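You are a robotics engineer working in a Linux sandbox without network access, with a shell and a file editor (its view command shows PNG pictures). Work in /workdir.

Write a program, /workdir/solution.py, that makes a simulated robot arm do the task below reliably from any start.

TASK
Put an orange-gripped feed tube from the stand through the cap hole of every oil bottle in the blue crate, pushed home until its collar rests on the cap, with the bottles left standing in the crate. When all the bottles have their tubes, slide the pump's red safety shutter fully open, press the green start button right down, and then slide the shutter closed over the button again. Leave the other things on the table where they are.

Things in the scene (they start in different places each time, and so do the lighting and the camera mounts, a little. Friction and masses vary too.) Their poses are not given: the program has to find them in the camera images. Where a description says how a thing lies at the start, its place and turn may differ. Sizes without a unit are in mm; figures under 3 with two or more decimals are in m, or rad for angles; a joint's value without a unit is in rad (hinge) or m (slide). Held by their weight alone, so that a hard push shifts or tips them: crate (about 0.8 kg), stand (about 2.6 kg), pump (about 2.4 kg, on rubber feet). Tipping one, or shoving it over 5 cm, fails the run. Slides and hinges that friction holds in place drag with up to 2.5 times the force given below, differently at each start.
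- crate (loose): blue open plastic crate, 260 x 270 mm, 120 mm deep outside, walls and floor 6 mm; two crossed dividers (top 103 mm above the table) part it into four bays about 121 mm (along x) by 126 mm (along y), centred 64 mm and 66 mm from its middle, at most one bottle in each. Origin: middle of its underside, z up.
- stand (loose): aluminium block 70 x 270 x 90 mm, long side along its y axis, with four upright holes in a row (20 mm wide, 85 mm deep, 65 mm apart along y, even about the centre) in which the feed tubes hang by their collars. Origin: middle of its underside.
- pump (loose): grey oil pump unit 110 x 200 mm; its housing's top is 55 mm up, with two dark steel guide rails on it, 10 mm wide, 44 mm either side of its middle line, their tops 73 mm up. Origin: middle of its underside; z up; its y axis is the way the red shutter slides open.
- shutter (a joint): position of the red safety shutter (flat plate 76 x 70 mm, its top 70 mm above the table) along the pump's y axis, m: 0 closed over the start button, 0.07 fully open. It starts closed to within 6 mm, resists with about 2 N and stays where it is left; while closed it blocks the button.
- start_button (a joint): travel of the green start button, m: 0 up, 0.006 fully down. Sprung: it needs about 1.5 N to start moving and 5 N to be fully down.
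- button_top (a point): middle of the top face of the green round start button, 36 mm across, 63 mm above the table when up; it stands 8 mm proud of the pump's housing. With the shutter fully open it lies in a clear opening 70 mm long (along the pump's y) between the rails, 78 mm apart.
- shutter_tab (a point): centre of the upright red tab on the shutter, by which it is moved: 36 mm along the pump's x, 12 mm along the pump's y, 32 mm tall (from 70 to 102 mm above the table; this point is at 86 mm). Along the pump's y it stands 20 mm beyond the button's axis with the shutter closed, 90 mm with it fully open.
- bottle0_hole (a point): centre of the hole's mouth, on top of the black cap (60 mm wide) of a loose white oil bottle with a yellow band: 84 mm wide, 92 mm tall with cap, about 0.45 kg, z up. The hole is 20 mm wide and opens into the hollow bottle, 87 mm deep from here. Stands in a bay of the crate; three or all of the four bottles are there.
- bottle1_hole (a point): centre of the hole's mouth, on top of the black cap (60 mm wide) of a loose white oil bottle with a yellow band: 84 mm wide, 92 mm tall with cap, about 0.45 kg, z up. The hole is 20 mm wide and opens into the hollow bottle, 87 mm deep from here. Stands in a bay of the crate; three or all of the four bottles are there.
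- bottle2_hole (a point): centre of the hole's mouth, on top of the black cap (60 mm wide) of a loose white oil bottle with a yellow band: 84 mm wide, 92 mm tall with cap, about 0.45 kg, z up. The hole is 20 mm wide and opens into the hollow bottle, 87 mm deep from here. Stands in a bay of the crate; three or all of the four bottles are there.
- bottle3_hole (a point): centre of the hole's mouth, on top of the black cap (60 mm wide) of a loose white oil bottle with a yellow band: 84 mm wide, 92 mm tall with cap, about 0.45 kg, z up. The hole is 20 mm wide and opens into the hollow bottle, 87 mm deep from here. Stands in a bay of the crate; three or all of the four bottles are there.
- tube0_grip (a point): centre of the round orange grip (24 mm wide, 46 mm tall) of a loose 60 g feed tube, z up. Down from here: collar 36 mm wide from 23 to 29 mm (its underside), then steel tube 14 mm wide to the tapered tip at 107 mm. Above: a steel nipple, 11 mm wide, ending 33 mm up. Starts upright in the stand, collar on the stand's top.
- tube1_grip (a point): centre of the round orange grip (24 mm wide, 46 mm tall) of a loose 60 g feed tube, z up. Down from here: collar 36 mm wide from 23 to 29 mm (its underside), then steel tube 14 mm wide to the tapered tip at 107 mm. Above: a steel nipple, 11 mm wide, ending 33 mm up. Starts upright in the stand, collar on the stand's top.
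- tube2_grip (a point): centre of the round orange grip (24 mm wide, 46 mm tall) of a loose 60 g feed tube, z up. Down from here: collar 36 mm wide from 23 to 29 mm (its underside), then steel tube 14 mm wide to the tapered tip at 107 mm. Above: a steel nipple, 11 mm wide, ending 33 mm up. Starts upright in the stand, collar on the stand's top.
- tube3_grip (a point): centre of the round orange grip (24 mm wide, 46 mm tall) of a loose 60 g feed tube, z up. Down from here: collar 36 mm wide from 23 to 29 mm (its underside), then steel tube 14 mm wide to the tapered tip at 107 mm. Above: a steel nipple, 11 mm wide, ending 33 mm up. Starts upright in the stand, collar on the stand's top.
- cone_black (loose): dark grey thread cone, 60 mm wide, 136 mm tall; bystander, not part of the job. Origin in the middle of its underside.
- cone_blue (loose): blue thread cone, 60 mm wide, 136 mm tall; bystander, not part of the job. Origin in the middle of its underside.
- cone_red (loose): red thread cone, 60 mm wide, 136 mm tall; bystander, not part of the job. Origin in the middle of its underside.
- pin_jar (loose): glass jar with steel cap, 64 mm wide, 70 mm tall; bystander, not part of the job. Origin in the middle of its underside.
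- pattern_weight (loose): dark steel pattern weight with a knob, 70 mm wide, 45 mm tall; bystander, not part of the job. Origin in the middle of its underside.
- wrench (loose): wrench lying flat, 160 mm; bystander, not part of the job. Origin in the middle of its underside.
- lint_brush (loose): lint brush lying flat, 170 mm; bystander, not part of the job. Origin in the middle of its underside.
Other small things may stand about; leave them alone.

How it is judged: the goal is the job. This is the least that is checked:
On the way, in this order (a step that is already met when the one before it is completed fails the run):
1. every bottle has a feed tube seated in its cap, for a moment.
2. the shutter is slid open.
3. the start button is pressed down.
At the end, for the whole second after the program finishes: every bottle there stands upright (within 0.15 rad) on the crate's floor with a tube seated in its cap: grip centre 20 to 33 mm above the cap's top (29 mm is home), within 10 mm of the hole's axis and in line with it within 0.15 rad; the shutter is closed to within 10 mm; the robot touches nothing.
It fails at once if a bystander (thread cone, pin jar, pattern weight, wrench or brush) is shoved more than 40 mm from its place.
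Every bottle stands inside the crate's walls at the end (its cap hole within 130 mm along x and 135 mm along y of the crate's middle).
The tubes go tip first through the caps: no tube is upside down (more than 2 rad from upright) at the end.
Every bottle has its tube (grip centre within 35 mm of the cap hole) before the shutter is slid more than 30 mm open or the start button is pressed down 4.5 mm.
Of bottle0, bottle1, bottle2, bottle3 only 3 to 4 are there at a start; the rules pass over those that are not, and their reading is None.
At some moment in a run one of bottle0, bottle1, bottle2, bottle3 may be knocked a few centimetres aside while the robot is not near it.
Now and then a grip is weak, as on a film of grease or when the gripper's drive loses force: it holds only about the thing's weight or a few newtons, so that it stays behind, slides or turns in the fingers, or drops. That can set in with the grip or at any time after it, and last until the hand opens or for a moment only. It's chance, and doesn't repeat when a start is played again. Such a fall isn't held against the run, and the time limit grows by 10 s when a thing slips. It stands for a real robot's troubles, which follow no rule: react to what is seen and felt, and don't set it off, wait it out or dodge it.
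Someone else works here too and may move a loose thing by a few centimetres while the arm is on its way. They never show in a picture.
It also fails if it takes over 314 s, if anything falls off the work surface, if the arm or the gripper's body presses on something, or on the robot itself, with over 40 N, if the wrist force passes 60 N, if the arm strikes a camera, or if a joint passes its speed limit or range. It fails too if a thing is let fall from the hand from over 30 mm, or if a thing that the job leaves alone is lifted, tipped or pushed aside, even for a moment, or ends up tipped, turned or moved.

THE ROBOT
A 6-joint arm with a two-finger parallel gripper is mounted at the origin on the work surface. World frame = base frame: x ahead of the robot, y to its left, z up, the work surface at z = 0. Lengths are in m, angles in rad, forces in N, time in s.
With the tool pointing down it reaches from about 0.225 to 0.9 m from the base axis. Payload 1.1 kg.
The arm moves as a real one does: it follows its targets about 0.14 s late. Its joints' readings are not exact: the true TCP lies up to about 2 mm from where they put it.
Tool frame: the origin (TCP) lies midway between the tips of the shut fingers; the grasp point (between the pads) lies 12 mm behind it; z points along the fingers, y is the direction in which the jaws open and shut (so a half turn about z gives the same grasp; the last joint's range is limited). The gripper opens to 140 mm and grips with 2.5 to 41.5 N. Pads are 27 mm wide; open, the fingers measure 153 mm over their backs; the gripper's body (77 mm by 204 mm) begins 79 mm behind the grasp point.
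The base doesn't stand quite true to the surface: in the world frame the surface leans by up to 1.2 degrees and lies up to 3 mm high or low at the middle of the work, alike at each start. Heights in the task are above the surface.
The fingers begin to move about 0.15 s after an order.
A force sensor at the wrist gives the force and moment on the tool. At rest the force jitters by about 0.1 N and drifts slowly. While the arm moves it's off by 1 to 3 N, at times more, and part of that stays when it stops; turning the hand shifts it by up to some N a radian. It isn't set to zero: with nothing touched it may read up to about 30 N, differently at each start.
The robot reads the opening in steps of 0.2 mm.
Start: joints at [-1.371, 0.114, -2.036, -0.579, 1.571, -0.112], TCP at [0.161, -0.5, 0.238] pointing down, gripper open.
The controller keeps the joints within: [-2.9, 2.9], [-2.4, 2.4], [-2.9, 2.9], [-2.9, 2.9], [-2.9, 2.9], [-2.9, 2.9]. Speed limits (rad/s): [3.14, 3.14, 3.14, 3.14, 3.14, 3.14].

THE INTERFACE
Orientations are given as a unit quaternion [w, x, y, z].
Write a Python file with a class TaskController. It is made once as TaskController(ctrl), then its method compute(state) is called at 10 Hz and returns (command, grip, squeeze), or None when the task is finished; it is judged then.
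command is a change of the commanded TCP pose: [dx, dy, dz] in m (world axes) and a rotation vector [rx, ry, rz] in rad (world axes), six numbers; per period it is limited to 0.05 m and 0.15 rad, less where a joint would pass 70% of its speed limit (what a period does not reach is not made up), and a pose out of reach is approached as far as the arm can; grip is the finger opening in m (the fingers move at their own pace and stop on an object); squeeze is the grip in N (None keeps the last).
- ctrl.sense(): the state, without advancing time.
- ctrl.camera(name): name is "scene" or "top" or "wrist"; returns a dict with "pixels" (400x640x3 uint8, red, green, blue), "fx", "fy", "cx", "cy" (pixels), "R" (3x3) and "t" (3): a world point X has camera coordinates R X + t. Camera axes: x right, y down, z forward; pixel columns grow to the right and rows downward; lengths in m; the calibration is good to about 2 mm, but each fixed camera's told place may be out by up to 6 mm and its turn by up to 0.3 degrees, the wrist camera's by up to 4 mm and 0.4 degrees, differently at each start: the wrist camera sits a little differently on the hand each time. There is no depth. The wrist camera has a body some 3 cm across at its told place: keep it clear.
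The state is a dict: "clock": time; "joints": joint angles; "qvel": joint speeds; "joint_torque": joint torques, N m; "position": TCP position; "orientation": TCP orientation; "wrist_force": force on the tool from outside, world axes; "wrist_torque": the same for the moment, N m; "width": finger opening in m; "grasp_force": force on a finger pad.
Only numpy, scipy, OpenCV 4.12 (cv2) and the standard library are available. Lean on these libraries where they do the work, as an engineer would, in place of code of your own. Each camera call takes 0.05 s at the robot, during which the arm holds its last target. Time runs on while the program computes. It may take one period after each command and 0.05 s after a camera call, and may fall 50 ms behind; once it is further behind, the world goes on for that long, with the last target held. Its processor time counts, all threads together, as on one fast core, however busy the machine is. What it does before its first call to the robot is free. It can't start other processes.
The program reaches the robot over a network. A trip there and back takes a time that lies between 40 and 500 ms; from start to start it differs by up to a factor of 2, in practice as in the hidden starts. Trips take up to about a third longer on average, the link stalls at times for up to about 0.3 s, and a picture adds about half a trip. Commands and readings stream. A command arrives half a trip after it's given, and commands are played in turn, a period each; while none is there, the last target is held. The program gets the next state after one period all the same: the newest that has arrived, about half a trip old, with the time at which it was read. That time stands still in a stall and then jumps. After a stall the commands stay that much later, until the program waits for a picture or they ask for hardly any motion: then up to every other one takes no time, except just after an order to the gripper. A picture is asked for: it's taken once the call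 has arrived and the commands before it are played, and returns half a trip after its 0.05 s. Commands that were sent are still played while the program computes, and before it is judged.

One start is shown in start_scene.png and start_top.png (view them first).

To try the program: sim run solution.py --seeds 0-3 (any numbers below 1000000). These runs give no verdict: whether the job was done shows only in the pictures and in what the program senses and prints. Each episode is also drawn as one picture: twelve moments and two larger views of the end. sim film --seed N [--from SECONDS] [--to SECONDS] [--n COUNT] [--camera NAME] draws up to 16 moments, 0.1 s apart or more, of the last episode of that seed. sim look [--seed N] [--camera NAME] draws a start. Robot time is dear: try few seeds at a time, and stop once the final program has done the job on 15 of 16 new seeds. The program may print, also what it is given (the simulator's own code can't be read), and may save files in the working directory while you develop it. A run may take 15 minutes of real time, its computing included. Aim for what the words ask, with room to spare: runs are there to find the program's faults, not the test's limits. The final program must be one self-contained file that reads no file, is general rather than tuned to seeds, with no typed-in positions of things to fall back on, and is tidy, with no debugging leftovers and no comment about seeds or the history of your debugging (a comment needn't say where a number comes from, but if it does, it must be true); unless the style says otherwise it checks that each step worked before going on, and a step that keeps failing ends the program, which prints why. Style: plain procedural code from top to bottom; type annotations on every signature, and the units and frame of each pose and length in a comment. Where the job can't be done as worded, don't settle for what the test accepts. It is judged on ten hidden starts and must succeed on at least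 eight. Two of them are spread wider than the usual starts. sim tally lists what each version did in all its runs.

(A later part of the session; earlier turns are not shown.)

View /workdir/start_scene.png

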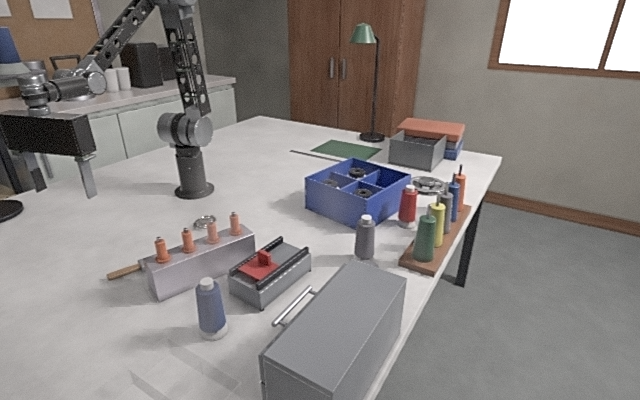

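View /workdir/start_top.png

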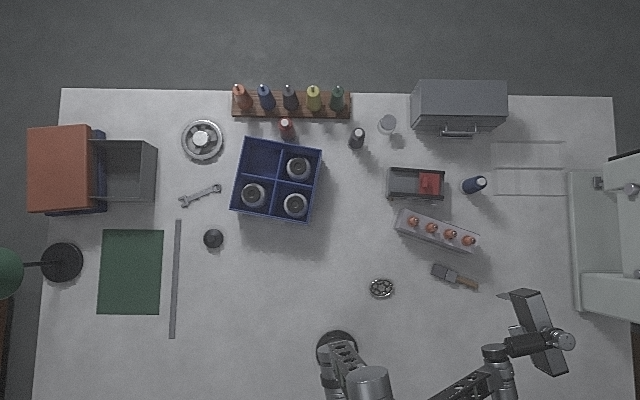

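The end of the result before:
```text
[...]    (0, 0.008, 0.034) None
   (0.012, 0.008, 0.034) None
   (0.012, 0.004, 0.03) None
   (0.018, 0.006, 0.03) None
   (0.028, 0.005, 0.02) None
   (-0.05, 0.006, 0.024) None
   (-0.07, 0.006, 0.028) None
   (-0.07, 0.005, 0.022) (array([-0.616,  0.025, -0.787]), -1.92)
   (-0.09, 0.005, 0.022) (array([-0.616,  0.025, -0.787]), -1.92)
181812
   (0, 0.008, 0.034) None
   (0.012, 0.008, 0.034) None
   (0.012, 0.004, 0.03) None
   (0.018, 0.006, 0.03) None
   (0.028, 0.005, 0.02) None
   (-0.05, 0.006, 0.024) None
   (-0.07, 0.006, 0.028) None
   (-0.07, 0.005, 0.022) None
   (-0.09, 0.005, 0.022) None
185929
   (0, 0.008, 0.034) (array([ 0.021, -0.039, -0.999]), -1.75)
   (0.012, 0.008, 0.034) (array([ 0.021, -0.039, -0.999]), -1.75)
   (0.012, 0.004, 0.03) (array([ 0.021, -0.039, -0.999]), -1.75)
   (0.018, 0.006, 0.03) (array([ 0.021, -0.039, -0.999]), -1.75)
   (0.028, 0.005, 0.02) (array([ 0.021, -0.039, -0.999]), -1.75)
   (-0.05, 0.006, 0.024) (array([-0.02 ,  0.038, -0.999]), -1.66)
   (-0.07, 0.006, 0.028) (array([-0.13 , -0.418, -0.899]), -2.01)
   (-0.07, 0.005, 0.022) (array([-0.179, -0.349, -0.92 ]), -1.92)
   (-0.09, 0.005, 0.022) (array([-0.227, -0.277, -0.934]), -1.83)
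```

```bash
cd /workdir && wc -l solution.py && sed -n 1,660p solution.py
```

```bash
cd /workdir && sed -n 660,1300p solution.py
```

```text
1284 solution.py
"""Put a feed tube into every oil bottle, then start the pump under its safety shutter.

Units are m, rad, N and s; px are pixels. Frames:
  world  the robot's base frame, in which the interface speaks.
  table  the world frame leaned and lifted so that the work surface is z = 0. It is measured
         by calibrate(); until then it is taken to be the world frame.
  tool   origin at the TCP, z along the fingers, y along the jaws, x towards the wrist camera.
Steps that take time are generators which yield one command per control period.
"""
from __future__ import annotations

from collections.abc import Generator
from dataclasses import dataclass, field
from itertools import combinations, product
from typing import Any

import cv2
import numpy as np
from numpy import ndarray as Array
from scipy import ndimage
from scipy.cluster.hierarchy import fclusterdata
from scipy.optimize import least_squares
from scipy.spatial.transform import Rotation

Command = tuple[Array, float, float]  # pose change (m, rad, world), opening (m), squeeze (N)
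Colour = tuple[int, int, int]  # first hue, last hue, least saturation, on OpenCV's HSV scales

PERIOD = 0.1  # s
TOP_SPEED = 0.45  # m/s
UP = np.array([0.0, 0.0, 1.0])
STILL = np.zeros(3)
YAWS = np.linspace(-np.pi, np.pi, 24, endpoint=False)  # rad, the hand's headings to choose from
FINE = 0.0005  # m to a pixel when small things are measured
BLEED = 0.7  # px by which a colour spreads beyond a thing's outline
ORANGE, SHADED_ORANGE = (4, 14, 55), (-10, 14, 45)
RED, GREEN, BLUE = (-10, 3, 70), (45, 90, 50), (100, 130, 45)

# Heights above the surface (m, table frame).
STAND_Z, CAP_Z, RIM_Z, DIVIDER_Z, SHOULDER_Z = 0.090, 0.098, 0.120, 0.103, 0.084
PLATE_Z, RAIL_Z, TAB_TOP_Z, BUTTON_Z = 0.070, 0.073, 0.102, 0.063
CLUTTER_Z = 0.145  # clears the tallest bystander
PASS_Z = 0.22  # of the TCP when the empty hand passes over things
CARRY_Z = 0.18  # of a carried tube's tip, clear of the standing tubes
TRAVEL_Z = 0.275  # of the TCP when a tube is carried

# A tube (m). Places along its axis count from the grip centre, positive towards the nipple.
HOME = 0.029  # the grip centre is this far above the face on which the collar rests
TIP, NIPPLE_TOP, COLLAR_RADIUS = 0.107, 0.033, 0.018  # tip below, nipple above the grip centre
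# Its parts as they look, each the convex hull of some rings: place along the axis, radius.
GRIP = ((-0.023, 0.0118), (0.0205, 0.0118), (0.023, 0.009))
COLLAR = ((-0.028, 0.0177), (-0.023, 0.0177))
NIPPLE = ((0.032, 0.0055), (NIPPLE_TOP, 0.0055))  # only its top: its side mirrors the orange
REST_DIP = 0.13  # rad, slope of a tube that lies on its collar and the end of its grip
STOCK_NIPPLE_Z = STAND_Z + HOME + NIPPLE_TOP  # table frame
TUBE_COUNT = 4

# Other sizes (m).
CRATE_SIZE, BAY_OFFSET = (0.260, 0.270), (0.064, 0.066)
STAND_PITCH = 0.065
PLATE_SIZE, BUTTON_WIDTH = (0.070, 0.076), 0.036
SHUTTER_STROKE, BUTTON_STROKE = 0.070, 0.006
TAB_OFFSET, TAB_THICKNESS = 0.020, 0.012  # along the slide, from the plate's middle

# The arm (m).
PAD_DEPTH, PAD_HALF = 0.012, 0.0135  # grasp point behind the TCP; half a pad's width
WRIST_BEHIND, WRIST_LINK, ARM_OFFSET = 0.233, 0.154, 0.059  # TCP to joint 5, 5 to 4, sideways
MIN_REACH = 0.15  # joint 4 stays this far ahead of the shoulder

# The hand's angles (rad).
MAX_SPIN = 2.7  # of joint 6, with a margin
MAX_TILT = 0.92  # of the tool from straight down
CAMERA_DOWN = -0.26  # tool tilt at which the wrist camera looks straight down

# The map of clutter: a square on the table frame's x-y plane (m).
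MAP_CENTRE, MAP_HALF, MAP_STEP = np.array([0.4, 0.0, 0.0]), 0.81, 0.003


class StepFailed(Exception):
    """A step keeps failing; the message says why."""


@dataclass
class View:
    """A picture; a table point X (m) is seen at the pixel K (R X + t)."""
    pixels: Array
    K: Array
    R: Array
    t: Array


@dataclass
class Patch:
    """A level patch of one colour and the rectangle round it (table frame)."""
    outline: Array  # m, x and y of points on its edge
    centre: Array  # m
    size: Array  # m, short side first
    yaw: float  # rad, direction of the short side


@dataclass
class Tube:
    """A tube's pose: in the table frame, or in the tool frame where it is called `held`."""
    centre: Array  # m, middle of the grip
    axis: Array  # unit vector from tip to nipple


@dataclass
class Scene:
    """What was last seen (m and rad, table frame)."""
    crate: Patch
    stand: Array  # middle of the row of nipples
    stand_yaw: float  # direction across the row
    plate: Array  # middle of the shutter's plate
    slide: Array  # unit vector along which the shutter opens
    clutter: Array | None = None  # map: true where something else stands
    clear_spot: Array | None = None  # free place on the surface
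    bottles: list[Array] = field(default_factory=list)  # cap holes of all bottles
    holes: list[Array] = field(default_factory=list)  # cap holes that are still open
    seated: list[Array] = field(default_factory=list)  # grip centres of the tubes in bottles
    stock: list[Array] = field(default_factory=list)  # grip centres of the tubes in the stand


@dataclass
class Rig:
    """The robot, what it has been told to do, and its calibration."""
    ctrl: Any
    state: dict[str, Any]
    pos: Array  # m, commanded TCP, table frame
    rot: Rotation  # commanded tool attitude, table frame
    mount_R: Array  # a tool point X (m) has told wrist camera coordinates mount_R X + mount_t
    mount_t: Array
    opening: float = 0.14  # m
    squeeze: float = 15.0  # N
    mount_fix: Array = field(default_factory=STILL.repeat(2).copy)  # m, rad, camera frame
    table_rot: Rotation = field(default_factory=Rotation.identity)  # table frame in the world
    table_pos: Array = field(default_factory=STILL.copy)  # m, world frame


# ---------------------------------------------------------------------------------- geometry

def at_height(point: Array, z: float) -> Array:
    """The point (m, table frame) moved to the height z (m)."""
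    return np.array([point[0], point[1], z])


def heading(yaw: float) -> Array:
    """Level unit vector in the direction yaw (rad, table frame)."""
    return np.array([np.cos(yaw), np.sin(yaw), 0.0])


def azimuth(vector: Array) -> float:
    """Direction (rad) of a vector in the table frame, seen from above."""
    return float(np.arctan2(vector[1], vector[0]))


def apart(a: Array, b: Array) -> float:
    """Level distance (m) between two points (m, table frame)."""
    return float(np.hypot(a[0] - b[0], a[1] - b[1]))


def nearest(points: list[Array], to: Array) -> int:
    """Index of the point at the least level distance from `to` (m, table frame)."""
    return int(np.argmin([apart(point, to) for point in points]))


def facing_out(yaw: float, period: float, point: Array) -> float:
    """Of yaw + n period (rad), the one that points most away from the base at point (m, table)."""
    return yaw + period * round((azimuth(point) - yaw) / period)


def down(yaw: float, tilt: float = 0.0) -> Rotation:
    """Tool attitude (table frame): down, x towards yaw, its body leaning that way by tilt (rad)."""
    return Rotation.from_euler("ZYX", [yaw, tilt, np.pi])


def pitch_of(held: Tube) -> float:
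    """The tool tilt (rad) at which the held tube (tool frame) is upright."""
    return float(np.arctan2(-held.axis[0], -held.axis[2]))


def tube_frame(axis: Array, side: Array) -> Array:
    """Rotation matrix with z along the axis and y as near to `side` as can be (same frame)."""
    x = np.cross(side, axis)
    x /= np.linalg.norm(x)
    return np.column_stack([x, np.cross(axis, x), axis])


def bays(crate: Patch) -> list[Array]:
    """Middles of the crate's four bays at the height of the caps (m, table frame)."""
    x, y = heading(crate.yaw) * BAY_OFFSET[0], heading(crate.yaw + np.pi / 2) * BAY_OFFSET[1]
    return [at_height(crate.centre + i * x + j * y, CAP_Z) for i, j in product((-1, 1), repeat=2)]


def in_a_bay(crate: Patch, point: Array) -> bool:
    """Whether a bottle in the crate could have its axis at the point (m, table frame)."""
    return any(apart(point, bay) < 0.04 for bay in bays(crate))


# ------------------------------------------------------------------------------------ vision

def project(view: View, points: Array) -> Array:
    """Pixels (px) at which points (m, table frame) are seen."""
    seen = (points @ view.R.T + view.t) @ view.K.T
    return seen[..., :2] / seen[..., 2:]


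def eye(view: View) -> Array:
    """Where the camera is (m, table frame)."""
    return -view.R.T @ view.t


def sight(view: View, pixel: Array) -> Array:
    """Unit vector (table frame) along which a pixel (px) looks."""
    ray = view.R.T @ np.linalg.solve(view.K, [pixel[0], pixel[1], 1.0])
    return ray / np.linalg.norm(ray)


def rectify(view: View, centre: Array, half: float, step: float) -> Array:
    """The level square centre +- half (m, table frame) as a picture, step m to a pixel."""
    corner = centre - [half, half, 0.0]
    homography = view.K @ np.column_stack([view.R[:, :2] * step, view.R @ corner + view.t])
    side = round(2 * half / step) + 1
    return cv2.warpPerspective(view.pixels, homography, (side, side), borderValue=(128,) * 3,
                               flags=cv2.WARP_INVERSE_MAP | cv2.INTER_CUBIC)


def sample(view: View, points: Array) -> Array:
    """The colours seen at a two-dimensional grid of points (m, table frame)."""
    pixels = project(view, points).astype(np.float32)
    return cv2.remap(view.pixels.astype(np.float32), pixels, None, cv2.INTER_CUBIC)


def colour_mask(pixels: Array, colour: Colour) -> Array:
    """1 where a picture has the colour, 0 elsewhere."""
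    first, last, saturation = colour
    hsv = cv2.cvtColor(cv2.GaussianBlur(pixels, (3, 3), 0), cv2.COLOR_RGB2HSV).astype(int)
    in_hue = (hsv[..., 0] - first) % 180 <= last - first
    return (in_hue & (hsv[..., 1] > saturation) & (hsv[..., 2] > 15)).astype(np.uint8)


def grip_mask(pixels: Array) -> Array:
    """1 where a picture has the colour of a grip, which is a dull red in deep shade."""
    shade = cv2.GaussianBlur(pixels[..., 0], (3, 3), 0) < 70
    return colour_mask(pixels, ORANGE) | (colour_mask(pixels, SHADED_ORANGE) & shade)


def peaks(score: Array, least: float, window: int) -> Array:
    """Rows and columns of the maxima above `least` that are the highest in a window (px)."""
    return np.argwhere((score == cv2.dilate(score, np.ones((window, window)))) & (score > least))


def find_patches(view: View, colour: Colour, centre: Array, half: float,
                 step: float) -> list[Patch]:
    """Patches of a colour on the level square centre +- half, resolved to step (m, table)."""
    mask = colour_mask(rectify(view, centre, half, step), colour)
    patches = []
    for contour in cv2.findContours(mask, cv2.RETR_EXTERNAL, cv2.CHAIN_APPROX_NONE)[0]:
        (x, y), size, degrees = cv2.minAreaRect(contour)
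        yaw = np.radians(degrees) + (np.pi / 2 if size[0] > size[1] else 0.0)
        patches.append(Patch(centre[:2] + contour[:, 0] * step - half,
                             centre + [x * step - half, y * step - half, 0.0],
                             np.sort(size) * step, yaw))
    return patches


def find_rectangle(patches: list[Patch], size: tuple[float, float]) -> Patch | None:
    """The patch that is a rectangle of this size (m), placed by its edges and not its glints."""
    errors = [np.abs(patch.size / size - 1).max() for patch in patches]
    if min(errors, default=1.0) > 1 / 3:
        return None
    patch = patches[np.argmin(errors)]

    def misfit(q: Array) -> Array:
        """Edge errors (m) for the middle q[:2] (m, table), yaw q[2] (rad) and a margin q[3] (m)."""
        axes = np.array([heading(q[2])[:2], heading(q[2] + np.pi / 2)[:2]])
        beyond = abs((patch.outline - q[:2]) @ axes.T) - np.array(size) / 2
        return beyond.max(axis=1) - q[3]

    fits = [least_squares(misfit, np.r_[patch.centre[:2], patch.yaw + turn, 0.0], loss="cauchy",
                          f_scale=0.001, x_scale="jac") for turn in (0.0, np.pi / 2)]
    x, y, yaw, _ = fits[np.argmin([fit.cost for fit in fits])].x
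    return Patch(patch.outline, np.array([x, y, patch.centre[2]]), np.array(size), yaw)


def find_tube_row(top: View) -> tuple[Array, float] | None:
    """Middle (m) of the four evenly spaced grips and the direction across them (rad; table)."""
    patches = find_patches(top, ORANGE, at_height(MAP_CENTRE, STAND_Z + HOME), MAP_HALF, MAP_STEP)
    spots = np.array([patch.centre for patch in patches if 0.012 < patch.size[1] < 0.065])
    row, least = None, 0.04
    for a, b in combinations(spots, 2):
        error = abs(apart(a, b) - 3 * STAND_PITCH)
        error += sum(np.linalg.norm(spots - a - (b - a) * k / 3, axis=1).min() for k in (1, 2))
        if error < least:
            row, least = (at_height((a + b) / 2, STOCK_NIPPLE_Z), azimuth(b - a) + np.pi / 2), error
    return row


def find_slide(view: View, plate: Patch) -> Array:
    """Unit vector (table frame) in which the rails run on beyond the closed shutter's plate."""
    along = np.linspace(0.045, 0.110, 20)[:, None, None]  # m from the plate's middle
    across = np.array([0.032, 0.044, 0.056])[None, :, None]  # m: housing, rail, beside it
    directions = [heading(plate.yaw + k * np.pi / 2) for k in range(4)]
    contrast = []
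    for direction in directions:
        rails = []
        for side in (np.cross(UP, direction), np.cross(direction, UP)):
            grid = at_height(plate.centre, RAIL_Z) + along * direction + across * side
            inner, rail, outer = np.median(sample(view, grid).mean(axis=2), axis=0)
            rails.append((abs(inner - rail) + max(outer - rail, 0.0)) / (rail + 1))
        contrast.append(min(rails))
    return directions[np.argmax(contrast)]


def nipple_likeness(picture: Array) -> Array:
    """How much each place in a picture (FINE m to a pixel) is like a dark bore in a bright ring."""
    radius = np.hypot(*np.mgrid[-11:12, -11:12]) * FINE  # m
    ring = np.interp(radius, [0.003, 0.0043], [0, 1]).astype(np.float32)
    shade = np.pad(np.log(picture[..., 1] + np.float32(10)), 11, mode="edge")
    score = cv2.matchTemplate(shade, ring, cv2.TM_CCOEFF_NORMED, mask=np.uint8(radius < 0.0049))
    return np.nan_to_num(score, posinf=0, neginf=0)


def find_nipples(view: View, centre: Array) -> list[Array]:
    """Tops of upright tubes near centre (m, table frame): steel nipples amid orange."""
    half = 0.17  # m
    picture = rectify(view, centre, half, FINE)
    score = nipple_likeness(picture)
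    radius = np.hypot(*np.mgrid[-17:18, -17:18]) * FINE  # m
    around, within = (radius > 0.006) & (radius < 0.0085), radius < 0.0045
    amid_orange = cv2.filter2D(grip_mask(picture).astype(np.float32), -1,
                               around / around.sum() - within / within.sum()) > 0.3
    nipples = []
    for i, j in peaks(score * amid_orange, 0.6, 81):
< truncated lines 335-396 >
...= np.column_stack([np.cos(angles), np.sin(angles)]) @ frame[:, :2].T

    def outside(part: tuple[tuple[float, float], ...]) -> Array:
        """Signed distance (px) from the outline of one part (m)."""
        rims = np.vstack([centre + place * frame[:, 2] + radius * circle for place, radius in part])
        return outside_hull(project(view, rims), pixels)

    distance = np.minimum(outside(GRIP), outside(COLLAR)) - BLEED
    nipple_in_front = (eye(view) - centre) @ frame[:, 2] > NIPPLE_TOP
    return np.maximum(distance, -outside(NIPPLE)) if nipple_in_front else distance


def orange_outline(view: View, near: Array, reach: float) -> Array:
    """Pixels (px) on the edges of orange within about reach (m) of a point (m, table frame)."""
    redness = cv2.GaussianBlur(view.pixels @ np.float32([1, -0.7, -0.3]), (3, 3), 0)
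    half_way = redness > 0.4 * cv2.dilate(redness, np.ones((5, 5)))
    mask = cv2.dilate(grip_mask(view.pixels), np.ones((3, 3))) & half_way
    mask = cv2.morphologyEx(mask, cv2.MORPH_CLOSE, np.ones((3, 3)))
    contours = cv2.findContours(mask, cv2.RETR_LIST, cv2.CHAIN_APPROX_NONE)[0]
    pixels = np.vstack([np.empty((0, 2))] + [c[:, 0] for c in contours if len(c) > 12])
    radius = reach * view.K[0, 0] / np.linalg.norm(near - eye(view))
    return pixels[np.linalg.norm(pixels - project(view, near), axis=1) < radius]


def fit_tube(views: list[View], outlines: list[Array], guesses: list[Tube], side: Array,
             doubt: list[float]) -> Tube | None:
    """The tube (table frame) that explains most of the outlines (px), if one explains enough.

    doubt is how far a guess may be out: three shifts (m) and two turns (rad), in the frame
    whose z is the tube's axis and whose y is nearest to `side` (table frame).
    """
    def pose(q: Array, guess: Tube) -> tuple[Array, Array]:
        """Centre (m) and frame (table) of the guess changed by q, in units of doubt."""
        frame, change = tube_frame(guess.axis, side), q * doubt
        return guess.centre + frame @ change[:3], frame @ cv2.Rodrigues(np.r_[change[3:], 0.0])[0]

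    def distances(q: Array, guess: Tube) -> Array:
        """Distances (px) of all outline pixels from that tube's outline."""
        centre, frame = pose(q, guess)
        return np.concatenate([outside_tube(view, centre, frame, outline)
                               for view, outline in zip(views, outlines)])

    def misfit(q: Array, guess: Tube, tolerance: float) -> Array:
        """The distances, hardly growing beyond a tolerance (px), and the doubt used up.

        Pixels inside the outline count least: glints and things in front also make those.
        """
        distance = (distances(q, guess) / tolerance).clip(-2.0, 3.0)
        return np.r_[np.sign(distance) * np.sqrt(np.log1p(distance ** 2)), q]

    rough = [(least_squares(misfit, np.zeros(5), args=(guess, 3.0), max_nfev=10), guess)
             for guess in guesses]
    hopeful = [rough[k] for k in np.argsort([fit.cost for fit, _ in rough])[:5]]
    fine = [(least_squares(misfit, fit.x, args=(guess, 1.0), max_nfev=30), guess)
            for fit, guess in hopeful]
    fit, guess = fine[np.argmin([fit.cost for fit, _ in fine])]
    centre, frame = pose(fit.x, guess)
    pixel_size = np.linalg.norm(centre - eye(views[0])) / views[0].K[0, 0]  # m
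    explained = (abs(distances(fit.x, guess)) < 1.5).sum() * pixel_size  # m of outline
    return Tube(centre, frame[:, 2]) if explained > 0.025 * len(views) else None


def measure_held(rig: Rig, view: View, held: Tube) -> Tube | None:
    """How the tube now lies in the fingers (tool frame); None if they are empty."""
    if not holding(rig):
        return None
    centre, axis = rig.pos + rig.rot.apply(held.centre), rig.rot.apply(held.axis)
    jaws = rig.rot.apply([0.0, 1.0, 0.0])
    from_nipple = View(view.pixels, view.K, view.R @ tube_frame(axis, jaws),
                       view.R @ (centre + NIPPLE_TOP * axis) + view.t)
    likeness = nipple_likeness(rectify(from_nipple, STILL, 20 * FINE, FINE))[17:24, 17:24].max()
    if abs(pitch_of(held)) < 0.1 and likeness > 0.55:  # taken upright, and it has not moved
        return held
    outline = orange_outline(view, centre - 0.01 * axis, 0.05)
    gap = rig.state["width"] / 2  # m
    for sign in (-1, 1):
        finger = np.array(list(product((-PAD_HALF, PAD_HALF), (sign * gap, sign * (gap + 0.007)),
                                       (0.0, -0.08))))  # m, tool frame
        outline = outline[outside_hull(project(view, rig.pos + rig.rot.apply(finger)), outline) > 3]
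    guesses = [Tube(centre - slid * axis, Rotation.from_rotvec(turned * jaws).apply(axis))
               for slid, turned in product((0.0, 0.015, 0.03, 0.045), (0.0, -0.25, 0.25))]
    tube = fit_tube([view], [outline], guesses, jaws, [0.002, 0.0005, 0.005, 0.005, 0.1])
    if tube is None:
        return held
    return Tube(rig.rot.inv().apply(tube.centre - rig.pos), rig.rot.inv().apply(tube.axis))


def find_seated(views: list[View], crate: Patch) -> list[Array]:
    """Grip centres (m, table frame) of the tubes that stand upright and home in the bottles."""
    patches = find_patches(views[0], ORANGE, at_height(crate.centre, CAP_Z + HOME), 0.17, 0.001)
    seated = []
    for bay in bays(crate):
        guesses = [Tube(patch.centre, UP) for patch in patches
                   if patch.size[1] > 0.02 and apart(patch.centre, bay) < 0.045]
        if guesses:
            outlines = [orange_outline(view, at_height(bay, CAP_Z + HOME), 0.06) for view in views]
            tube = fit_tube(views, outlines, guesses, heading(0.0), [0.01, 0.01, 0.01, 0.05, 0.05])
            if (tube and abs(tube.centre[2] - CAP_Z - HOME) < 0.007
                    and tube.axis[2] > np.cos(0.15) and apart(tube.centre, bay) < 0.035):
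                seated.append(tube.centre)
    return seated


def shows_floor(views: list[View], bay: Array) -> bool:
    """Whether some view shows the crate's blue at the middle of a bay (m, table frame)."""
    return any(colour_mask(rectify(view, bay, 0.015, 0.001), BLUE).mean() > 0.6 for view in views)


def stray_pixels(view: View, scene: Scene) -> list[Array]:
    """Middles (px) of the grip-sized orange blobs that are not tubes in the stand or a bottle."""
    mask = colour_mask(view.pixels, ORANGE)
    for centre in scene.stock + scene.seated:
        ends = project(view, centre + np.outer([-HOME, NIPPLE_TOP], UP)).round().astype(int)
        width = 0.042 * view.K[0, 0] / np.linalg.norm(centre - eye(view))  # px
        cv2.line(mask, ends[0].tolist(), ends[1].tolist(), 0, round(width))
    count, labels, stats, middles = cv2.connectedComponentsWithStats(mask)
    hue = cv2.cvtColor(view.pixels, cv2.COLOR_RGB2HSV)[..., 0]
    pixel_size = (eye(view)[2] - RIM_Z / 2) / view.K[0, 0]  # m, roughly
    return [middles[k] for k in range(1, count)
            if 0.015 < np.sqrt(stats[k, cv2.CC_STAT_AREA]) * pixel_size < 0.065
            and np.median(hue[labels == k]) < 12]


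def find_strays(views: list[View], scene: Scene) -> list[Array]:
    """Where (m, table frame) two views agree that there is a grip out of place."""
    first, second = views
    strays = []
    for a, b in product(stray_pixels(first, scene), stray_pixels(second, scene)):
        rays = np.column_stack([sight(first, a), -sight(second, b)])
        ranges = np.linalg.lstsq(rays, eye(second) - eye(first), rcond=None)[0]
        p, q = eye(first) + ranges[0] * rays[:, 0], eye(second) - ranges[1] * rays[:, 1]
        if np.linalg.norm(p - q) < 0.015 and -0.03 < p[2] < 0.19:
            strays.append((p + q) / 2)
    return strays


def lies_flat(tube: Tube) -> bool:
    """Whether a tube (table frame) lies on its side, low down."""
    return tube.centre[2] < 0.03 and abs(tube.axis[2]) < 0.3


def fit_stray(views: list[View], point: Array) -> Tube | None:
    """The pose (table frame) of a tube that lies any way round with its grip near point (m)."""
    outlines = [orange_outline(view, point, 0.05) for view in views]
    guesses = [Tube(point, np.cos(rise) * heading(yaw) + np.sin(rise) * UP)
               for rise, count in ((0.1, 8), (0.9, 6), (-0.8, 4), (1.5, 1))
               for yaw in np.linspace(0, 2 * np.pi, count, endpoint=False)]
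    tube = fit_tube(views, outlines, guesses, UP, [0.02, 0.02, 0.02, 0.5, 0.5])
    if tube and lies_flat(tube) and tube.centre[2] < COLLAR_RADIUS + 0.001:
        tube.axis = np.cos(REST_DIP) * heading(azimuth(tube.axis)) - np.sin(REST_DIP) * UP
    return tube


# ------------------------------------------------------------------------ keeping the arm clear

def obstacles(scene: Scene) -> list[tuple[Array, float, float, float, float]]:
    """Upright prisms: middle of the top (m), yaw (rad), half x, half y, rounding (m); table."""
    crate, (x, y) = scene.crate, np.array(CRATE_SIZE) / 2
    rim, slide_yaw = at_height(crate.centre, RIM_Z), azimuth(scene.slide)
    prisms = [(0.33 * UP, 0.0, 0.0, 0.0, 0.08),  # the robot's own column
              (at_height(scene.stand, STAND_Z), scene.stand_yaw, 0.035, 0.135, 0.0),
              (at_height(scene.plate + 0.045 * scene.slide, RAIL_Z), slide_yaw, 0.1, 0.055, 0.0),
              (at_height(scene.plate + TAB_OFFSET * scene.slide, TAB_TOP_Z), slide_yaw,
               TAB_THICKNESS / 2, 0.018, 0.0),
              (at_height(rim, DIVIDER_Z), crate.yaw, 0.003, y, 0.0),
              (at_height(rim, DIVIDER_Z), crate.yaw, x, 0.003, 0.0)]
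    for sign in (-1, 1):
        prisms += [(rim + sign * (x - 0.003) * heading(crate.yaw), crate.yaw, 0.003, y, 0.0),
                   (rim + sign * (y - 0.003) * heading(crate.yaw + np.pi / 2), crate.yaw,
                    x, 0.003, 0.0)]
    for hole in scene.bottles:
        prisms += [(at_height(hole, SHOULDER_Z), 0.0, 0.0, 0.0, 0.042),
                   (at_height(hole, CAP_Z), 0.0, 0.0, 0.0, 0.030)]
    return prisms + [(centre + NIPPLE_TOP * UP, 0.0, 0.0, 0.0, COLLAR_RADIUS)
                     for centre in scene.stock + scene.seated]


def clearance(scene: Scene, points: Array) -> Array:
    """Distance (m, at least) of points (m, table frame) from the surface and the obstacles."""
    free = points[..., 2]
    for top, yaw, half_x, half_y, rounding in obstacles(scene):
        offset = points - top
        x = abs(offset @ heading(yaw)) - half_x
        y = abs(offset @ heading(yaw + np.pi / 2)) - half_y
        beside = np.hypot(x.clip(0), y.clip(0)) - rounding
        free = np.minimum(free, np.maximum(beside, offset[..., 2]))
    return free


def map_clutter(top: View, scene: Scene) -> None:
    """Note where the top camera sees other things, and the widest free place in easy reach."""
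    centre = at_height(MAP_CENTRE, CLUTTER_Z / 2)
    edges = cv2.Canny(cv2.GaussianBlur(rectify(top, centre, MAP_HALF, MAP_STEP), (3, 3), 0), 50, 90)
    y, x = np.indices(edges.shape) * MAP_STEP - MAP_HALF
    cells = np.dstack([x, y, np.zeros_like(x)]) + centre
    apart_from_crate = np.linalg.norm((cells - scene.crate.centre)[..., :2], axis=2)
    known = (clearance(scene, cells) < 0.03) | (apart_from_crate < 0.14)
    room = ndimage.distance_transform_edt((edges == 0) & ~known) * MAP_STEP
    in_reach = (abs(np.hypot(cells[..., 0], cells[..., 1]) - 0.45) < 0.12) & (cells[..., 0] > 0.2)
    scene.clear_spot = at_height(cells.reshape(-1, 3)[np.argmax(room * in_reach)], 0.0)
    scene.clutter = ndimage.distance_transform_edt((edges == 0) | known) * MAP_STEP < 0.025


def over_clutter(scene: Scene, points: Array) -> Array:
    """Whether points (m, table frame) are above or close by the clutter."""
    cells = ((points - MAP_CENTRE + MAP_HALF) / MAP_STEP).clip(0, len(scene.clutter) - 1)
    return scene.clutter[cells[..., 1].astype(int), cells[..., 0].astype(int)]


def hand_spheres(opening: float) -> Array:
    """Spheres x, y, z, radius (m, tool frame) that cover fingers, body, camera and wrist."""
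    faces = [sign * (opening / 2 + depth) for sign in (-1, 1) for depth in (0.0, 0.0065)]
    fingers = product((-PAD_HALF, 0.0, PAD_HALF), faces, np.linspace(0, -0.088, 12), [0.0])
    body = product((-0.033, 0.0, 0.033), np.linspace(-0.097, 0.097, 11), (-0.096, -0.15), [0.013])
    return np.array([*fingers, *body, (0.075, 0.0, -0.173, 0.03), (0.0, 0.0, -WRIST_BEHIND, 0.06)])


def arm_coordinates(tcps: Array, rots: Rotation) -> Array:
    """Tool poses (m, table frame) as the arm sees them, one to a row.

    The columns: the turn of the arm's plane (rad), how far out joint 4 is in it (m), the TCP's
    height (m), and the hand's pitch in that plane, swing out of it and spin (rad).
    """
    wrists = tcps - WRIST_BEHIND * rots.apply(UP)
    out = np.sqrt((wrists[:, 0] ** 2 + wrists[:, 1] ** 2 - ARM_OFFSET ** 2).clip(0))
    turn = np.arctan2(wrists[:, 1], wrists[:, 0]) - np.arctan2(ARM_OFFSET, out)
    hand = (Rotation.from_euler("z", -turn) * rots * down(0.0).inv()).as_euler("YXZ")
    return np.column_stack([turn, out - WRIST_LINK * np.cos(hand[:, 0]), tcps[:, 2], hand])


def arm_poses(arm: Array) -> tuple[Array, Rotation, Array]:
    """The TCPs (m), tool attitudes and places of joint 4 (m; table frame) for arm coordinates."""
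    plane = Rotation.from_euler("z", arm[:, 0])
    rots = plane * Rotation.from_euler("YXZ", arm[:, 3:]) * down(0.0)
    link = (plane * Rotation.from_euler("y", arm[:, 3])).apply([WRIST_LINK, 0.0, 0.0])
    to_tcp = link + WRIST_BEHIND * rots.apply(UP)
    fourth = plane.apply(np.column_stack([arm[:, 1], np.full(len(arm), ARM_OFFSET),
                                          arm[:, 2] - to_tcp[:, 2]]))
    return fourth + to_tcp, rots, fourth


def rate_poses(scene: Scene, tcps: Array, rots: Rotation, opening: float) -> tuple[Array, Array]:
    """Merit of tool poses (m, table frame) with the fingers at opening (m): -inf if not possible.

    Also returns whether each pose keeps off the clutter, whose height is not known.
    """
    arm = arm_coordinates(tcps, rots)
    spin, fourth = abs(arm[:, 5]), arm_poses(arm)[2]
    spheres = hand_spheres(opening)
    points = tcps[:, None] + spheres[:, :3] @ rots.as_matrix().transpose(0, 2, 1)
    points = np.concatenate([points, fourth[:, None]], axis=1)
    radii = np.r_[spheres[:, 3], 0.07]  # m
    free = (clearance(scene, points) - radii).min(axis=1)
    risky = (over_clutter(scene, points) & (points[..., 2] - radii < CLUTTER_Z)).sum(axis=1)
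    merit = free.clip(max=0.006) / 0.002 - 0.2 * spin - 3 * (risky > 0) - 0.05 * risky
    possible = (free > 0.001) & (spin < MAX_SPIN) & (arm[:, 1] > MIN_REACH)
    return np.where(possible, merit, -np.inf), risky == 0


def rate_attitudes(scene: Scene, held: Tube, centre: Array, yaws: Array, tilt: float) -> Array:
    """Merits of the attitudes down(yaw, tilt) (rad) with the held grip at centre (m, table)."""
    rots = Rotation.concatenate([down(yaw, tilt) for yaw in yaws])
    return rate_poses(scene, centre - rots.apply(held.centre), rots, 0.045)[0]


def best_yaw(merits: Array) -> float:
```

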